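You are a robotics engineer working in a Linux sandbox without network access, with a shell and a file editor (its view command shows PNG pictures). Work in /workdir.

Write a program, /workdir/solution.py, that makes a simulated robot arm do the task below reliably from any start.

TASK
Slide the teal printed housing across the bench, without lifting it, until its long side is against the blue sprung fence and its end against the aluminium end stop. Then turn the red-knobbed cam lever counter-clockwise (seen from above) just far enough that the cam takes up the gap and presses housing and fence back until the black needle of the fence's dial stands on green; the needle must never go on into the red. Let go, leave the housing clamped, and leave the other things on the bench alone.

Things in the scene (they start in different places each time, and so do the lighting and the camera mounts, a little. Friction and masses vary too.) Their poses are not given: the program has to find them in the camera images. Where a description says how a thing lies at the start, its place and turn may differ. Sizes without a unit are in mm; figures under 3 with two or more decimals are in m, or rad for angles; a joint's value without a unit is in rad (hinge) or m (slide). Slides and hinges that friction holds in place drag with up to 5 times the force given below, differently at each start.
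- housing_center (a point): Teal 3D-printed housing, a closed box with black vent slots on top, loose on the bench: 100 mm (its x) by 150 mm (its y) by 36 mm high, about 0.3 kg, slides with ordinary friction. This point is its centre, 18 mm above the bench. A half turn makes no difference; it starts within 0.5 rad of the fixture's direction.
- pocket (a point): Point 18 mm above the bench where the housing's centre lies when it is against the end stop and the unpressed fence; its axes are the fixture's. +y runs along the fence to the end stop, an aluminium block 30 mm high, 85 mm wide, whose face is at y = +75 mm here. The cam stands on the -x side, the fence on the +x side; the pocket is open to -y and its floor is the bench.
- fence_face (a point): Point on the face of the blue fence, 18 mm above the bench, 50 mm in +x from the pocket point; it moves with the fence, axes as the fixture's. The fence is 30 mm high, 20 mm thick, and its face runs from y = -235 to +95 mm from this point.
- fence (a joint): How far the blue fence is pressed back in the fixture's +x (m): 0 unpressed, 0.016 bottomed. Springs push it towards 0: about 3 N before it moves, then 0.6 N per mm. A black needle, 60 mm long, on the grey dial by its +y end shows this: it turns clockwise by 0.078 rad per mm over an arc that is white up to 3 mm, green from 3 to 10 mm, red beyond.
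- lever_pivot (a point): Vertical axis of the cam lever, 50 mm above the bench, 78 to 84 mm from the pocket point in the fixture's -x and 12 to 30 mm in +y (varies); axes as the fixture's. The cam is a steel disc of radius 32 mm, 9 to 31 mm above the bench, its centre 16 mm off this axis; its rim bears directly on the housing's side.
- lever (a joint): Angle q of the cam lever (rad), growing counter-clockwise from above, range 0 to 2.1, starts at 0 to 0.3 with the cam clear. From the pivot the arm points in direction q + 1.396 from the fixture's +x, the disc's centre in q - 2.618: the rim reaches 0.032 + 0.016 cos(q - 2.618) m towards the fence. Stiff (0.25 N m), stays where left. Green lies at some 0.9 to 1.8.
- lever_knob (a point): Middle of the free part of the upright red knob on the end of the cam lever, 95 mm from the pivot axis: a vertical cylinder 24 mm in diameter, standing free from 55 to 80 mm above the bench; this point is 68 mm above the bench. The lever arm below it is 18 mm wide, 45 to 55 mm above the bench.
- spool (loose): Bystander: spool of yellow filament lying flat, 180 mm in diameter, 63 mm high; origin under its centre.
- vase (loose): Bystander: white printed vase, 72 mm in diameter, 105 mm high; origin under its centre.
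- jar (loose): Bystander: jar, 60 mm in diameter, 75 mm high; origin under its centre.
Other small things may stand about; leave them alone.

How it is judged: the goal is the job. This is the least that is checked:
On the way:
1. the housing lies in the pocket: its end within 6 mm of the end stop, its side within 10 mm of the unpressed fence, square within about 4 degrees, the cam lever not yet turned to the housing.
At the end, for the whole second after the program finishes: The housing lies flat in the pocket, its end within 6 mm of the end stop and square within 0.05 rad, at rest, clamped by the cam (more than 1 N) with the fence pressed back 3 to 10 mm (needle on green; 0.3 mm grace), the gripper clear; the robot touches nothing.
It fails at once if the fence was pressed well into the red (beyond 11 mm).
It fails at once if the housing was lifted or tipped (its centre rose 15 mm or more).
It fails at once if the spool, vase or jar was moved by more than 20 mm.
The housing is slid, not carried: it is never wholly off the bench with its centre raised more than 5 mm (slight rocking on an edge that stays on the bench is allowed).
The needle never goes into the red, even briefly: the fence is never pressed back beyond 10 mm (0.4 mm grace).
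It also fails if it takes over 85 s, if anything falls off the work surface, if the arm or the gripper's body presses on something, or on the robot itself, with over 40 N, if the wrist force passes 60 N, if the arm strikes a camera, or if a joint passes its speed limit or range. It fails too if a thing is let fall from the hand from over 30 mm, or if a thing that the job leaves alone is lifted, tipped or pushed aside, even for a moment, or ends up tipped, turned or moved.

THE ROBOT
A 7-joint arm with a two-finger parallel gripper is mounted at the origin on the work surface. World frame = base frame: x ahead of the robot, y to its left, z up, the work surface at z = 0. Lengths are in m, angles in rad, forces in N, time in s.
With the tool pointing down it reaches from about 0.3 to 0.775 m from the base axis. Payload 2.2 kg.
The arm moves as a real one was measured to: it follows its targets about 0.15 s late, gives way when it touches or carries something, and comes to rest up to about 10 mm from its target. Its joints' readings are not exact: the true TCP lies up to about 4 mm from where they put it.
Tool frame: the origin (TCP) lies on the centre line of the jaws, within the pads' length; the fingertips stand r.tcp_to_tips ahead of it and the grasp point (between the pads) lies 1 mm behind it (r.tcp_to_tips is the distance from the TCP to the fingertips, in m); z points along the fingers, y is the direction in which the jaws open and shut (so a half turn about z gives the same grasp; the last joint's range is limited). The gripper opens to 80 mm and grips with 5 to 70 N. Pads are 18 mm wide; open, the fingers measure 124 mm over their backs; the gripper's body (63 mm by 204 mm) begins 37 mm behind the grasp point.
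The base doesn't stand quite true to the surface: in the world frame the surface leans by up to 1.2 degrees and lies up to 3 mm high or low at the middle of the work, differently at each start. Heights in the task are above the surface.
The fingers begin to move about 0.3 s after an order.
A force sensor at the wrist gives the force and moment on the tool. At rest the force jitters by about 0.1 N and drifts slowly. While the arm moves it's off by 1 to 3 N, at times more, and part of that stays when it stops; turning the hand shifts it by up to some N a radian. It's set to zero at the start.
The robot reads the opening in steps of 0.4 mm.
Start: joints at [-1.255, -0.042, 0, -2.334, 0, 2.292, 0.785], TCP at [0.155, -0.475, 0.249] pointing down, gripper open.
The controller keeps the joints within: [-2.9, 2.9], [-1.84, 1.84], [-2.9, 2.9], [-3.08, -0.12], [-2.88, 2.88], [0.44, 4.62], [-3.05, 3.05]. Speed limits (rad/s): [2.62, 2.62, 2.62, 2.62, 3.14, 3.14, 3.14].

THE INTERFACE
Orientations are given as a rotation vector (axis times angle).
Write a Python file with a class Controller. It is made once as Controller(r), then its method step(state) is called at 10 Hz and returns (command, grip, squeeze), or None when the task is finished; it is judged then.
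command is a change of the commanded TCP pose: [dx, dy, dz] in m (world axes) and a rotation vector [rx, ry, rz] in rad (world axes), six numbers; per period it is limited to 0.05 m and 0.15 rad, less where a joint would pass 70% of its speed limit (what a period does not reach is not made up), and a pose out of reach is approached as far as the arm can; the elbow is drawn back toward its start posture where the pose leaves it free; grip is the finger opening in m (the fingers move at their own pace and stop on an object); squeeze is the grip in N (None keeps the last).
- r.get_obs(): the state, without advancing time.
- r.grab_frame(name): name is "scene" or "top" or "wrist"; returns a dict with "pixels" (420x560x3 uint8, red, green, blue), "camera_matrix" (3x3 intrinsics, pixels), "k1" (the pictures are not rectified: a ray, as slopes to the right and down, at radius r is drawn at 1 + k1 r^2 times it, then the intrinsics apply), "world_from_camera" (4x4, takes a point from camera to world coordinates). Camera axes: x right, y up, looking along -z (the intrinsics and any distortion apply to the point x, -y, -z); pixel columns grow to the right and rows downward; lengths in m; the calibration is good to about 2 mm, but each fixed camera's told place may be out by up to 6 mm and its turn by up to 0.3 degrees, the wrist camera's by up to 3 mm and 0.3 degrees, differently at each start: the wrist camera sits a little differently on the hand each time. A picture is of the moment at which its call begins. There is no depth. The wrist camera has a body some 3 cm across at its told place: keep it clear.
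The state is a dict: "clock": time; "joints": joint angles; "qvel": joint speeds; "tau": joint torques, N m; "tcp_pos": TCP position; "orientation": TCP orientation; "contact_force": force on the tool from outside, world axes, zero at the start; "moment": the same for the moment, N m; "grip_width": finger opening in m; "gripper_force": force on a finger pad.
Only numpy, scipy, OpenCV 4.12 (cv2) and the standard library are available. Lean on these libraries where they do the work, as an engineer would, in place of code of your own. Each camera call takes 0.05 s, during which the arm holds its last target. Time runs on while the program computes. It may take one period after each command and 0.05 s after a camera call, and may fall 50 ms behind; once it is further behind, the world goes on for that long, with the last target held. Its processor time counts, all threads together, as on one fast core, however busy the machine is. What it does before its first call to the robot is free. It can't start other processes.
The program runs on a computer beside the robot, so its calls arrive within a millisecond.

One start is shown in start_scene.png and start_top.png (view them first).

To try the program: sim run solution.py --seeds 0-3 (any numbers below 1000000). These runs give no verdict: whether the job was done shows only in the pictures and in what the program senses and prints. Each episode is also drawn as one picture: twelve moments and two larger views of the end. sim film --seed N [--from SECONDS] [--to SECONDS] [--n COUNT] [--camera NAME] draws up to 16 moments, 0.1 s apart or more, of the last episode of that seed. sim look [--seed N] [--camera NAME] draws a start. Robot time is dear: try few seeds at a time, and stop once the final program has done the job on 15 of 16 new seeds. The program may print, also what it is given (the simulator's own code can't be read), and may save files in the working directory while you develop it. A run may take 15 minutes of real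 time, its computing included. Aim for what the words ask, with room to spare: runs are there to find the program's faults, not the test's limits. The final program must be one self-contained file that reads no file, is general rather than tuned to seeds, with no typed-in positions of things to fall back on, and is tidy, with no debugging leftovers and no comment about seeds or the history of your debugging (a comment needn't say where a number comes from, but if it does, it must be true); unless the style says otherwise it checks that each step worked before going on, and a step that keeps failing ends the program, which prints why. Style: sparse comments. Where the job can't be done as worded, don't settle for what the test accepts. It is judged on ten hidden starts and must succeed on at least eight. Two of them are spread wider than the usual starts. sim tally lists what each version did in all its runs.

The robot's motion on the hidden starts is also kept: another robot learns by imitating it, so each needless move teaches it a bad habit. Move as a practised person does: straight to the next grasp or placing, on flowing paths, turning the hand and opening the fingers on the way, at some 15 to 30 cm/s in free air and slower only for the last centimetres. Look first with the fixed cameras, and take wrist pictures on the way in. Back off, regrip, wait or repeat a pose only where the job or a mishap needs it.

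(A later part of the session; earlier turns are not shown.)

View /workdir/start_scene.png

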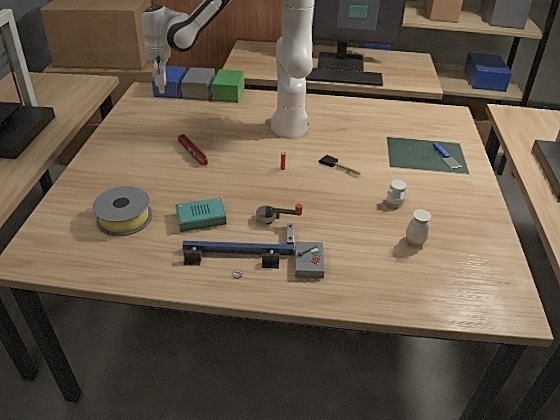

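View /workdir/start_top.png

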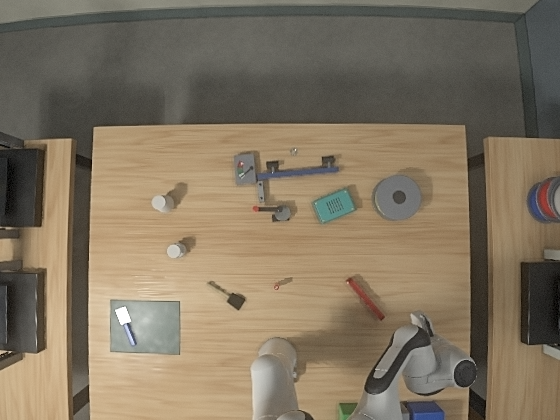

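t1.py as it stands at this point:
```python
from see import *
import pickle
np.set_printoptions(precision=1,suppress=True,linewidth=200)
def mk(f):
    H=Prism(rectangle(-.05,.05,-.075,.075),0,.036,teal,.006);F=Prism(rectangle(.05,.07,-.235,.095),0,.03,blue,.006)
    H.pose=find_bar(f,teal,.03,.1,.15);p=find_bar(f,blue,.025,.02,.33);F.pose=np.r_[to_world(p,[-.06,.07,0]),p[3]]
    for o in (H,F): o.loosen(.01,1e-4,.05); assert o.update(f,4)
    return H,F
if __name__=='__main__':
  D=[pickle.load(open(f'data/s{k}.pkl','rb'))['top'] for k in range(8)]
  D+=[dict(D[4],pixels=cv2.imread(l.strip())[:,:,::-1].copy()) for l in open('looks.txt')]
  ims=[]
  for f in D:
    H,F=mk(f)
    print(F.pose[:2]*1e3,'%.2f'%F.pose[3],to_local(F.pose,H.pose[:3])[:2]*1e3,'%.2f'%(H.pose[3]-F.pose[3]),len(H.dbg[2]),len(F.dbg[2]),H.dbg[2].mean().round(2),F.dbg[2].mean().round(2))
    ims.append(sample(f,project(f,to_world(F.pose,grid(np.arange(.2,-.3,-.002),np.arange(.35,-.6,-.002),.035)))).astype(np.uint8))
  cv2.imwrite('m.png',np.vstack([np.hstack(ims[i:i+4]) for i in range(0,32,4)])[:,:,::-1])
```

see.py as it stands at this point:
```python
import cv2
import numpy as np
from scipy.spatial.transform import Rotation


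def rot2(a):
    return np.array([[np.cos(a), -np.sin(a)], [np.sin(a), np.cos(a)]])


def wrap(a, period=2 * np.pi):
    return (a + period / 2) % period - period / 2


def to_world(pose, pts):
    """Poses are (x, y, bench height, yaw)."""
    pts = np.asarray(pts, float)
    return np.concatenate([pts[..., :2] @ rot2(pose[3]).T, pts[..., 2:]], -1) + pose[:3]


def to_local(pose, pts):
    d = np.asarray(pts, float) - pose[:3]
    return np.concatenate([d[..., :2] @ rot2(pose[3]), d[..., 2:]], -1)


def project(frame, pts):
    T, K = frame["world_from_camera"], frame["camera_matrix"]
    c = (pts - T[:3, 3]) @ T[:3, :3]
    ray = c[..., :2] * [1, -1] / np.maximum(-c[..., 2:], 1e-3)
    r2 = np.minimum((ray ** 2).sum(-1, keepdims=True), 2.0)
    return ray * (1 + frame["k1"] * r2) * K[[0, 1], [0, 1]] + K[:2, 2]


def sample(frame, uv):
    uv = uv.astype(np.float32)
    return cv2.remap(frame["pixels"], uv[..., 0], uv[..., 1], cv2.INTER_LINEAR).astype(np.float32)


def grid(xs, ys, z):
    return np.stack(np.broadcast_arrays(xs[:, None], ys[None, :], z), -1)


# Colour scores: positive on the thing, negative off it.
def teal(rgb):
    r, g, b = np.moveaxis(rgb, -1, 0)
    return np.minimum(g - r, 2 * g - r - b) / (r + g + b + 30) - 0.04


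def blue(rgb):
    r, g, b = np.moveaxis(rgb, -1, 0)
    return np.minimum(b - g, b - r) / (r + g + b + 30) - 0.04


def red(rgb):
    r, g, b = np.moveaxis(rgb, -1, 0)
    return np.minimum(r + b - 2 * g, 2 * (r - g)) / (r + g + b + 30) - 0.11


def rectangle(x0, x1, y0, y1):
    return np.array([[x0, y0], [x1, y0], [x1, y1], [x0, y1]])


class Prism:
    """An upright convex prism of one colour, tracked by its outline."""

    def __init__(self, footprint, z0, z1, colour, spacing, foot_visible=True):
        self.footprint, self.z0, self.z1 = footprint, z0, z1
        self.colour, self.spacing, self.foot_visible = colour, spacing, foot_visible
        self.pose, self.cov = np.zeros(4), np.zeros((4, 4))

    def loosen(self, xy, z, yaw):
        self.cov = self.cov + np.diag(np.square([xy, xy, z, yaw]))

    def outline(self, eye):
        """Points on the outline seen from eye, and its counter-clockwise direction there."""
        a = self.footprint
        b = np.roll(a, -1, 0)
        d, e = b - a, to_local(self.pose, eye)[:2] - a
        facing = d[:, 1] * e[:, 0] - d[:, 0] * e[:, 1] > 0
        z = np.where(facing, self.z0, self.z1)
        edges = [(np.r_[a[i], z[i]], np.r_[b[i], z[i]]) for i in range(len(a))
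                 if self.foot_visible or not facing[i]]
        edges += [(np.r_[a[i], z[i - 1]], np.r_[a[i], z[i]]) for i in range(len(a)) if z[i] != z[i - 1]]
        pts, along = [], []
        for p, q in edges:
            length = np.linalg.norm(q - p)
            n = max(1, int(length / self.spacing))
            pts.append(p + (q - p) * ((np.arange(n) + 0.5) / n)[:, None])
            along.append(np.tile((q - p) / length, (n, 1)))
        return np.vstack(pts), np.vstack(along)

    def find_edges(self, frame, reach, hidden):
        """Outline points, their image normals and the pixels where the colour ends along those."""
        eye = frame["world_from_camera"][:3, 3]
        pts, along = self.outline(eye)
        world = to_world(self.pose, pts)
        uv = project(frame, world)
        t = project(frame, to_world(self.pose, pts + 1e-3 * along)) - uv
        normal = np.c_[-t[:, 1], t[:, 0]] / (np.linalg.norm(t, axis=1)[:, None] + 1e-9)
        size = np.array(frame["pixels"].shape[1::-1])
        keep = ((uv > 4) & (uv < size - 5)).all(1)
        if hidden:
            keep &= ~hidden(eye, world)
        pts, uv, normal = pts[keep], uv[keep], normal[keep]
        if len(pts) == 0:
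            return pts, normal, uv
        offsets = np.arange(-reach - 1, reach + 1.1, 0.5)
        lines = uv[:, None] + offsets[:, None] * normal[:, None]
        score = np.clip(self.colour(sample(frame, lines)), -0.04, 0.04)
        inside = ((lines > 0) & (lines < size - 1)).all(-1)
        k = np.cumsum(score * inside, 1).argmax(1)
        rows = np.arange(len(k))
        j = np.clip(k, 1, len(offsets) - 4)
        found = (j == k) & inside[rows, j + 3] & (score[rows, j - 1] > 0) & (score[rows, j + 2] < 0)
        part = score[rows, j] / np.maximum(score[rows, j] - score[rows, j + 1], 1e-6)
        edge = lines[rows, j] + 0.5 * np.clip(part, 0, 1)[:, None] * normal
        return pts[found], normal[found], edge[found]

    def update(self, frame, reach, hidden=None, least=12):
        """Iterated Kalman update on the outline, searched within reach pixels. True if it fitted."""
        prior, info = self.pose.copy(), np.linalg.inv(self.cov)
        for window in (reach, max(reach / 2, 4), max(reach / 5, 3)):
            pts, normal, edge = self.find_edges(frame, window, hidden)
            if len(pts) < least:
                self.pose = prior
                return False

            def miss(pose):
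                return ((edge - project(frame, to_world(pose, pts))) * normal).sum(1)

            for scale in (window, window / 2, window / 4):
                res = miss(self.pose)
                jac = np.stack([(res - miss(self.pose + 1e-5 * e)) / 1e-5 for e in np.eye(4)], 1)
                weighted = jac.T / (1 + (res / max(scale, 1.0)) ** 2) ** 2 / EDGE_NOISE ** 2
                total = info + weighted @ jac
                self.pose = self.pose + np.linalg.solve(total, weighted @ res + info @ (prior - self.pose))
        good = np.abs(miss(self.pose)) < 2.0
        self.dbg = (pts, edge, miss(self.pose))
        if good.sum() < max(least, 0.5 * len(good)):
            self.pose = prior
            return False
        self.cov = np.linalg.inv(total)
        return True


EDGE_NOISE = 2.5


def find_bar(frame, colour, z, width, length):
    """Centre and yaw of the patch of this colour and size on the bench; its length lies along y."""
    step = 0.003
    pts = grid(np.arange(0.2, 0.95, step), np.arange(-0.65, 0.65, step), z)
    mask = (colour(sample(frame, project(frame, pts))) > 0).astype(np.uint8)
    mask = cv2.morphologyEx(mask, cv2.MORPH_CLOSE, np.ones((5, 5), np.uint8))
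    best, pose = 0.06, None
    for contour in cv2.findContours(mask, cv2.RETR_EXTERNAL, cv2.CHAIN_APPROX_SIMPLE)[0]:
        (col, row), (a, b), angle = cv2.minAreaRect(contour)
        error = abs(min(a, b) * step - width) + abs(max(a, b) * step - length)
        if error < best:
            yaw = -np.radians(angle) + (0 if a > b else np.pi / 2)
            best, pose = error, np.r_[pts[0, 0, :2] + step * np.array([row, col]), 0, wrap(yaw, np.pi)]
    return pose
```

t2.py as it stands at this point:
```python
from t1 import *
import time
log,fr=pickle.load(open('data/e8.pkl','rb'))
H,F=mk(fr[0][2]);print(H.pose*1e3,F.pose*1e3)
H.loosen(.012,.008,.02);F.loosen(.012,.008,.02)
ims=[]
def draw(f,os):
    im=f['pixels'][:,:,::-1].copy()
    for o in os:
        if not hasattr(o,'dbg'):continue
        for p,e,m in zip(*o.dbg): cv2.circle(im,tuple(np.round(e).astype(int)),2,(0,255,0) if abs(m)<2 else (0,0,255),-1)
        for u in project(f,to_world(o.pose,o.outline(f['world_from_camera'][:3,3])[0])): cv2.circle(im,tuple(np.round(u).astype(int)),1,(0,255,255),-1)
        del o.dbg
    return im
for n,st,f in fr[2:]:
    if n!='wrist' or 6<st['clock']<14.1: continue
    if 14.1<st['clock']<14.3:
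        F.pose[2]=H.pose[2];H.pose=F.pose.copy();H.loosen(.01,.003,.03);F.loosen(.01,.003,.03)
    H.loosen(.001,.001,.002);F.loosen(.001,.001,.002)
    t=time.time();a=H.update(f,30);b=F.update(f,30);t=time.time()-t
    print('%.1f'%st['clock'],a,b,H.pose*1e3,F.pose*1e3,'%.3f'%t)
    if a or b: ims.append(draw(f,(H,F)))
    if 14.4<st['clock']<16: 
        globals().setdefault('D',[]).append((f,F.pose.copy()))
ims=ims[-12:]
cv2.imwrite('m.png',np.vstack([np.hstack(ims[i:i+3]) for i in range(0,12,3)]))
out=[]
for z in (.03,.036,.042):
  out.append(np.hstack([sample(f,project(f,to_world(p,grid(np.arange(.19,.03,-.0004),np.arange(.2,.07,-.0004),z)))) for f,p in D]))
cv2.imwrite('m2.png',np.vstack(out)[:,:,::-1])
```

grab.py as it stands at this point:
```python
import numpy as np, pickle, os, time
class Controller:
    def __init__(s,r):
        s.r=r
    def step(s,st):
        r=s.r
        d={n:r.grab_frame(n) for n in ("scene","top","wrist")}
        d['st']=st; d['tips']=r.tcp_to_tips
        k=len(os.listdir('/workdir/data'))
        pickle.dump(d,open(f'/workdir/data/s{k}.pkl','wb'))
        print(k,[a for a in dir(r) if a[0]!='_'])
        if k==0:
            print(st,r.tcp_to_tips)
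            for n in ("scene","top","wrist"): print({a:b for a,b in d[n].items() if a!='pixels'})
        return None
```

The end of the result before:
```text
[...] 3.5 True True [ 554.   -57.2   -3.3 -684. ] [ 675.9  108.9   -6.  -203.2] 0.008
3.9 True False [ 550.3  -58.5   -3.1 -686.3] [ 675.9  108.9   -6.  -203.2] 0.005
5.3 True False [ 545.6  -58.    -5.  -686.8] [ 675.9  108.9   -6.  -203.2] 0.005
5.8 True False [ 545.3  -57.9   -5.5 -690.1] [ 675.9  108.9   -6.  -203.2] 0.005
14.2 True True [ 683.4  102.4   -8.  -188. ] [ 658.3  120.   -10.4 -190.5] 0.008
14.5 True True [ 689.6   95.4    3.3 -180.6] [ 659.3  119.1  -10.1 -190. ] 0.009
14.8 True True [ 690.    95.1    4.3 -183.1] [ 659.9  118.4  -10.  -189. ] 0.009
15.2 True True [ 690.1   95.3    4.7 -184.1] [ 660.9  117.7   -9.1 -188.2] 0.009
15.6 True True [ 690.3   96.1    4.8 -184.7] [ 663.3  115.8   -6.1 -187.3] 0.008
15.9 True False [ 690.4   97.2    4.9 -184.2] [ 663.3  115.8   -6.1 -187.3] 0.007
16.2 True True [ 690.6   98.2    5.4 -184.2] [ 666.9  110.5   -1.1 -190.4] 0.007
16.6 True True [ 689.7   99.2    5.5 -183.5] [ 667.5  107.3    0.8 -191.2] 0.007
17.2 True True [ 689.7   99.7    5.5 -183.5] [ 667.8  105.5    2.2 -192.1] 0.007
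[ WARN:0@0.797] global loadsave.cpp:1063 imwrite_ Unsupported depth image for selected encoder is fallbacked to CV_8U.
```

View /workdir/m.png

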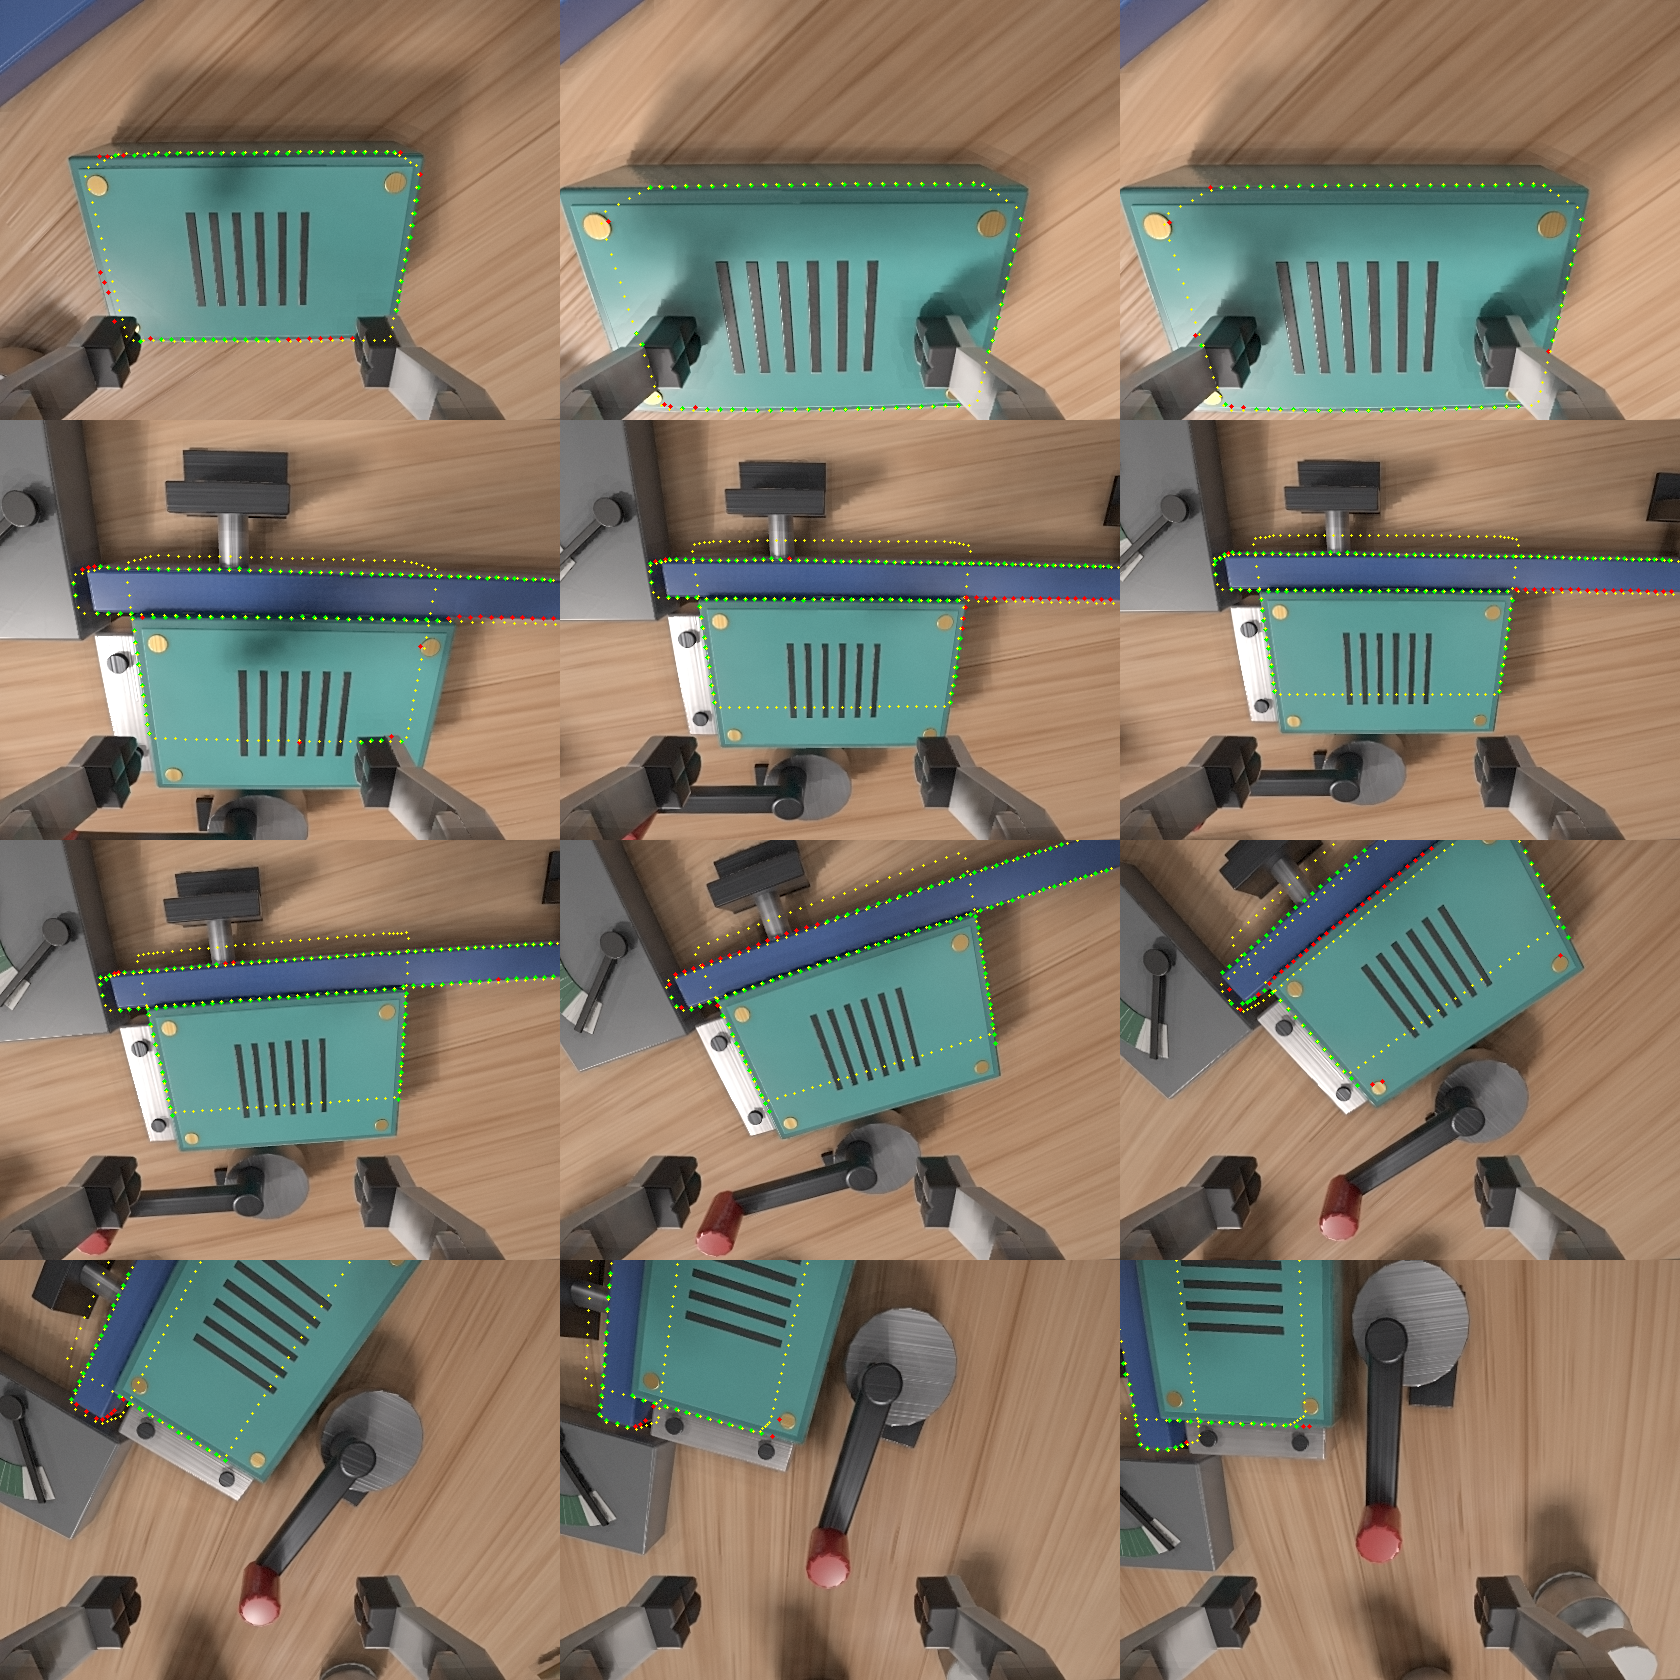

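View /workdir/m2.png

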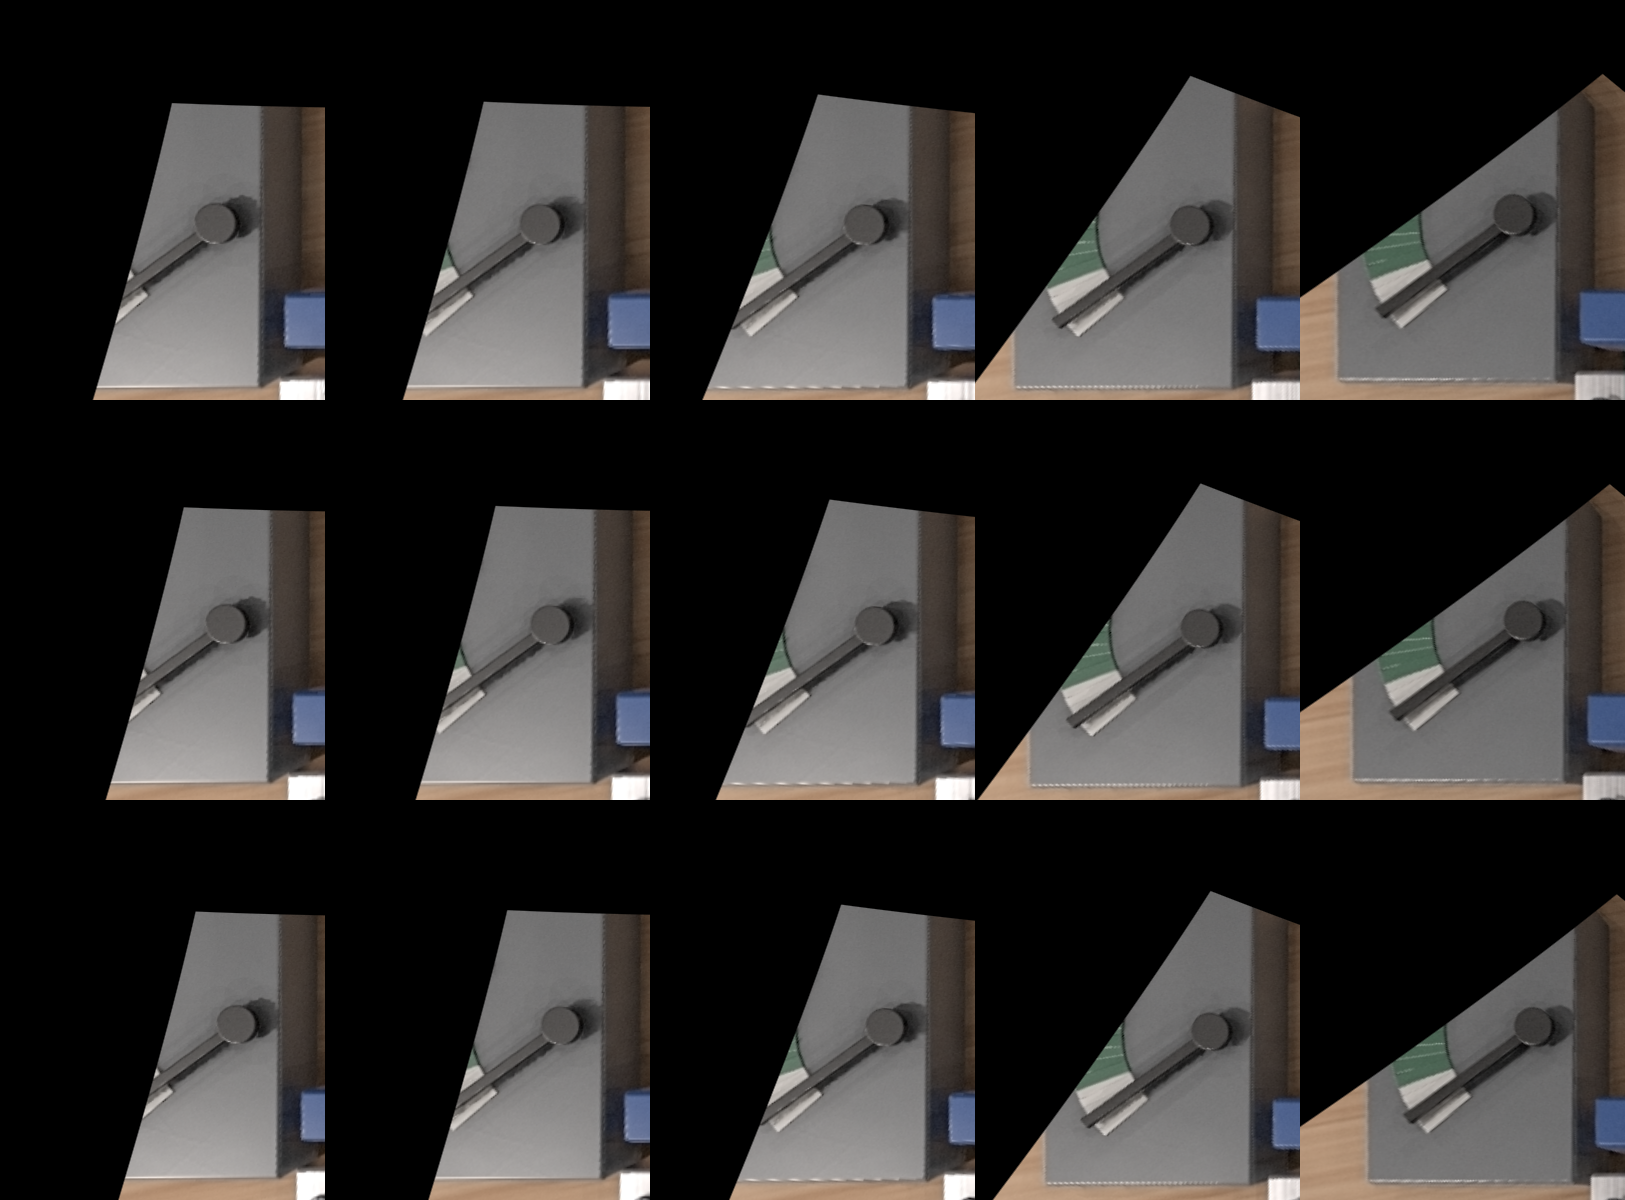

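```bash
cd /workdir; python3 - <<'E'
s=open('see.py').read()
a=s.index('# Colour scores');b=s.index('def rectangle')
s=s[:a]+'''def teal(rgb):
    r, g, b = np.moveaxis(rgb, -1, 0)
    return g - r - np.maximum(b - g, 0)


def blue(rgb):
    r, g, b = np.moveaxis(rgb, -1, 0)
    return b - np.maximum(g, r)


def red(rgb):
    r, g, b = np.moveaxis(rgb, -1, 0)
    return np.minimum(r + b - 2 * g, 2 * (r - g))


'''+s[b:]
a=s.index('class Prism');b=s.index('    def update')
s=s[:a]+'''class Prism:
    """An upright convex prism of one colour, tracked by its outline."""

    def __init__(self, footprint, z0, z1, colour, spacing):
        self.footprint, self.z0, self.z1 = footprint, z0, z1
        self.colour, self.spacing = colour, spacing
        self.pose, self.cov = np.zeros(4), np.zeros((4, 4))

    def loosen(self, xy, z, yaw):
        self.cov = self.cov + np.diag(np.square([xy, xy, z, yaw]))

    def outline(self, eye):
        """Points on the outline seen from eye, and its counter-clockwise direction there."""
        a = self.footprint
        b = np.roll(a, -1, 0)
        d, e = b - a, to_local(self.pose, eye) - np.c_[a, np.zeros(len(a))]
        facing = d[:, 1] * e[:, 0] - d[:, 0] * e[:, 1] > 0
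        z = np.where(facing, self.z0, self.z1)
        # Close up, side faces mirror the bench, so their lower edges are of no use.
        far = e[0, 2] > 0.6
        edges = [(np.r_[a[i], z[i]], np.r_[b[i], z[i]]) for i in range(len(a)) if far or not facing[i]]
        if len(a) > 4:
            edges += [(np.r_[a[i], z[i - 1]], np.r_[a[i], z[i]]) for i in range(len(a)) if z[i] != z[i - 1]]
        pts, along = [], []
        for p, q in edges:
            length = np.linalg.norm(q - p)
            n = max(1, int(length / self.spacing))
            pts.append(p + (q - p) * ((np.arange(n) + 0.5) / n)[:, None])
            along.append(np.tile((q - p) / length, (n, 1)))
        return np.vstack(pts), np.vstack(along)

    def find_edges(self, frame, reach, hidden):
        """Outline points, their image normals and the pixels where the colour ends along those."""
        eye = frame["world_from_camera"][:3, 3]
        pts, along = self.outline(eye)
        world = to_world(self.pose, pts)
        uv = project(frame, world)
        t = project(frame, to_world(self.pose, pts + 1e-3 * along)) - uv
        normal = np.c_[-t[:, 1], t[:, 0]] / (np.linalg.norm(t, axis=1)[:, None] + 1e-9)
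        size = np.array(frame["pixels"].shape[1::-1])
        keep = ((uv > 4) & (uv < size - 5)).all(1)
        if hidden:
            keep &= ~hidden(eye, world)
        pts, uv, normal = pts[keep], uv[keep], normal[keep]
        if len(pts) == 0:
            return pts, normal, uv
        offsets = np.arange(-reach - 1, reach + 1.1, 0.5)
        lines = uv[:, None] + offsets[:, None] * normal[:, None]
        drop = -gaussian_filter1d(self.colour(sample(frame, lines)), 2.0, axis=1, order=1, mode="nearest")
        k = np.clip(drop.argmax(1), 1, len(offsets) - 2)
        rows = np.arange(len(k))
        before, peak, after = drop[rows, k - 1], drop[rows, k], drop[rows, k + 1]
        found = (peak > 3.0) & (peak >= before) & (peak >= after)
        part = 0.5 * (after - before) / np.maximum(2 * peak - before - after, 1e-6)
        edge = lines[rows, k] + 0.5 * part[:, None] * normal
        return pts[found], normal[found], edge[found]

'''+s[b:]
s=s.replace("frame[\"pixels\"], uv[..., 0], uv[..., 1], cv2.INTER_LINEAR).astype(np.float32)","frame[\"pixels\"], uv[..., 0], uv[..., 1], cv2.INTER_LINEAR,\n                     borderMode=cv2.BORDER_REPLICATE).astype(np.float32)")
s=s.replace("import numpy as np\n","import numpy as np\nfrom scipy.ndimage import gaussian_filter1d\n").replace("project(frame, pts))) > 0)","project(frame, pts))) > 12)")
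open('see.py','w').write(s)
E
sed -i 's/0,.036,teal/.012,.036,teal/; s/0,.03,blue/.012,.03,blue/' t1.py
sed -i 's/F.pose\[2\]=H.pose\[2\];H.pose=F.pose.copy()/F.pose=F0+[-.008,.003,-.002,0];H.pose=F.pose.copy()/; s/^H.loosen(.012/F0=F.pose.copy();H.loosen(.012/; s/a=H.update(f,30);/a=H.update(f,30);F.pose[2]=H.pose[2];F.cov[2]=0;F.cov[:,2]=0;F.cov[2,2]=1e-7;/' t2.py
python3 t1.py | head -12; python3 t2.py
```

View /workdir/m.png

```text
[667.9 103.4] -0.20 [ -71.3 -180.4] -0.50 82 113 -0.1 0.6
[604.5  27.8] 0.18 [ -69.4 -247.1] 0.04 81 113 -0.43 0.46
[521.1 -11.1] -0.17 [ -85.1 -201.5] -0.35 82 111 -0.23 0.38
[654.8  19.8] 0.03 [ -60.6 -241.8] 0.01 82 112 -0.33 0.36
[570.2  90.1] -0.17 [ -52.4 -208.7] -0.02 82 113 -0.2 0.55
[632.4  95.6] -0.09 [ -96.4 -175.7] -0.26 82 113 -0.23 0.66
[630.9 117.5] -0.11 [ -56.5 -215.1] -0.22 82 113 -0.2 0.47
[606.6  85.5] -0.05 [ -62.8 -241.9] 0.35 81 111 -0.18 0.34
[585.   -8.2] -0.16 [ -76.4 -178.3] -0.16 77 113 -0.37 0.41
[517.9  73.3] -0.17 [ -47.7 -203.9] 0.01 82 112 -0.25 0.47
[549.4 219.8] -0.13 [ -51.3 -187.3] 0.04 82 112 -0.06 0.76
[657.9 185.5] -0.08 [ -50.5 -178.1] 0.32 82 111 -0.28 0.29
[ 562.9  -59.6   -0.  -695.8] [ 667.9  103.6    0.  -195.9]
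0.3 False False [ 562.9  -59.6   -0.  -695.8] [ 667.9  103.6   -0.  -195.9] 0.001
0.7 False False [ 562.9  -59.6   -0.  -695.8] [ 667.9  103.6   -0.  -195.9] 0.000
1.0 False False [ 562.9  -59.6   -0.  -695.8] [ 667.9  103.6   -0.  -195.9] 0.000
1.4 False False [ 562.9  -59.6   -0.  -695.8] [ 667.9  103.6   -0.  -195.9] 0.000
1.7 False False [ 562.9  -59.6   -0.  -695.8] [ 667.9  103.6   -0.  -195.9] 0.001
2.0 True False [ 558.9  -56.3    1.1 -685.1] [ 667.9  103.6    1.1 -195.9] 0.003
2.4 True False [ 558.2  -56.7    0.2 -683.9] [ 667.9  103.6    0.2 -195.9] 0.004
2.8 True False [ 557.4  -61.4    3.6 -684.3] [ 667.9  103.6    3.6 -195.9] 0.005
3.2 True True [ 557.2  -61.4    3.1 -684. ] [ 661.8  104.7    3.1 -195.5] 0.006
3.5 True False [ 557.1  -61.3    3.2 -683.9] [ 661.8  104.7    3.2 -195.5] 0.004
3.9 True False [ 557.1  -61.3    3.4 -684. ] [ 661.8  104.7    3.4 -195.5] 0.004
5.3 True False [ 557.3  -61.2    3.6 -683.7] [ 661.8  104.7    3.6 -195.5] 0.003
5.8 True False [ 557.8  -61.2    3.5 -685.1] [ 661.8  104.7    3.5 -195.5] 0.003
14.2 True True [ 659.7  100.7    5.2 -187.1] [ 660.9  101.7    5.2 -182.1] 0.006
14.5 True True [ 660.   100.7    5.2 -185.9] [ 660.5  101.5    5.2 -183.5] 0.006
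14.8 True True [ 660.2  100.8    5.1 -185.1] [ 660.4  101.6    5.1 -184.1] 0.006
15.2 True True [ 660.3  101.     5.1 -184.6] [ 660.5  101.7    5.1 -184.4] 0.005
15.6 True True [ 660.6  101.7    5.2 -184.4] [ 661.1  102.     5.2 -188. ] 0.006
15.9 True True [ 661.4  102.6    5.3 -185.2] [ 661.9  102.8    5.3 -188.8] 0.006
16.2 True True [ 662.1  103.2    6.  -186. ] [ 662.7  103.4    6.  -189.1] 0.006
16.6 True True [ 662.8  103.5    6.6 -186.4] [ 663.4  104.     6.7 -189.6] 0.005
17.2 True False [ 663.3  103.8    7.1 -186.9] [ 663.4  104.     7.1 -189.6] 0.004
[ WARN:0@0.601] global loadsave.cpp:1063 imwrite_ Unsupported depth image for selected encoder is fallbacked to CV_8U.
```

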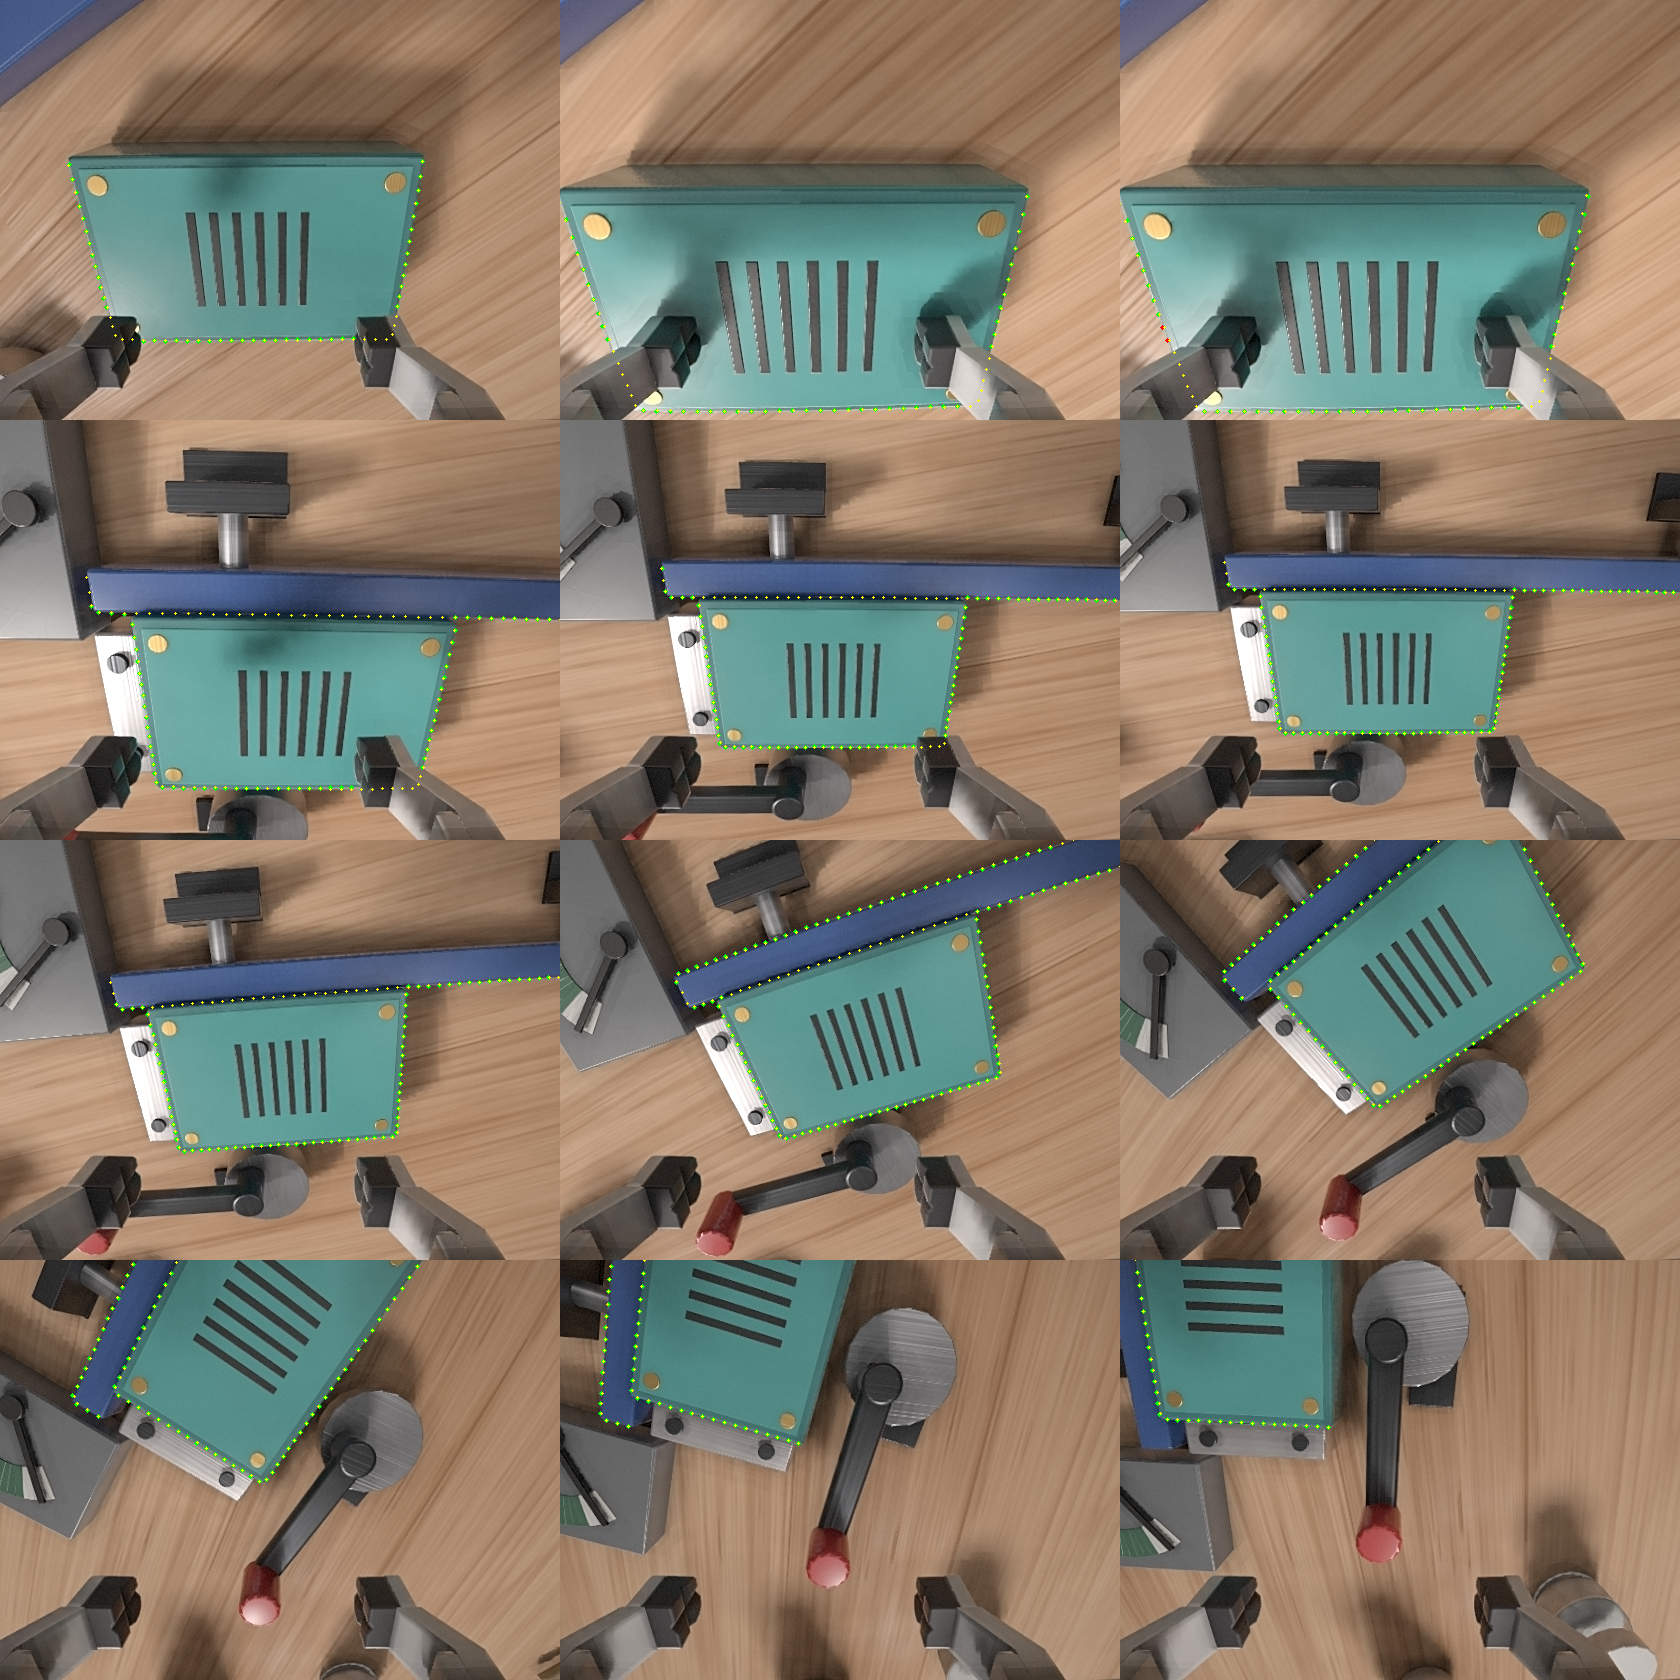

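```bash
cd /workdir; cat > t3.py <<'E'
exec(open('t2.py').read().replace("print(","(lambda *a:0)("))
from scipy.optimize import least_squares
obs=[]
for f,p in D:
    xs=np.arange(.125,.075,-.0002);ys=np.arange(.135,.085,-.0002)
    g=sample(f,project(f,to_world(p,grid(xs,ys,.04)))).mean(-1)
    k=np.zeros((101,101),np.float32);cv2.circle(k,(50,50),45,1,-1);cv2.circle(k,(50,50),35,-1.5,-1)
    i,j=np.unravel_index(cv2.filter2D(g,-1,k)[50:-50,50:-50].argmax(),(len(xs)-100,len(ys)-100))
    obs.append(project(f,to_world(p,[xs[i+50],ys[j+50],.04])));print(xs[i+50],ys[j+50])
r=least_squares(lambda x:np.concatenate([project(f,to_world(p,x))-o for (f,p),o in zip(D,obs)]),[.1,.11,.04]);print(r.x*1e3,r.fun)
f,p=D[-1]
a=np.hstack([sample(f,project(f,to_world(p,grid(np.arange(.19,.03,-.0004),np.arange(.2,.07,-.0004),z)))) for z in (.03,.034,.038,.042)])
rows=[a]
S=[pickle.load(open(f'data/s{k}.pkl','rb')) for k in range(8)]
for n in ('scene','top'):
  rows.append(np.hstack([sample(d[n],project(d[n],to_world(mk(d['top'])[1].pose,grid(np.arange(.19,.03,-.0008),np.arange(.2,.07,-.0008),.036)))) for d in S])[:,:1300])
rows=[r[:,:1300] for r in rows]
cv2.imwrite('m2.png',np.vstack(rows)[:,:,::-1].astype(np.uint8))
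E
python3 t3.py
```

View /workdir/m2.png

```text
0.09859999999999924 0.10419999999999913
0.09859999999999924 0.10479999999999914
0.09819999999999923 0.10479999999999914
0.09659999999999919 0.10579999999999917
0.09399999999999911 0.10759999999999922
[ 99.4 114.3  25.8] [-1.7 -0.1 -0.9  0.  -0.7  0.3  0.7  0.   2.4 -2. ]
[ WARN:0@0.638] global loadsave.cpp:1063 imwrite_ Unsupported depth image for selected encoder is fallbacked to CV_8U.
```

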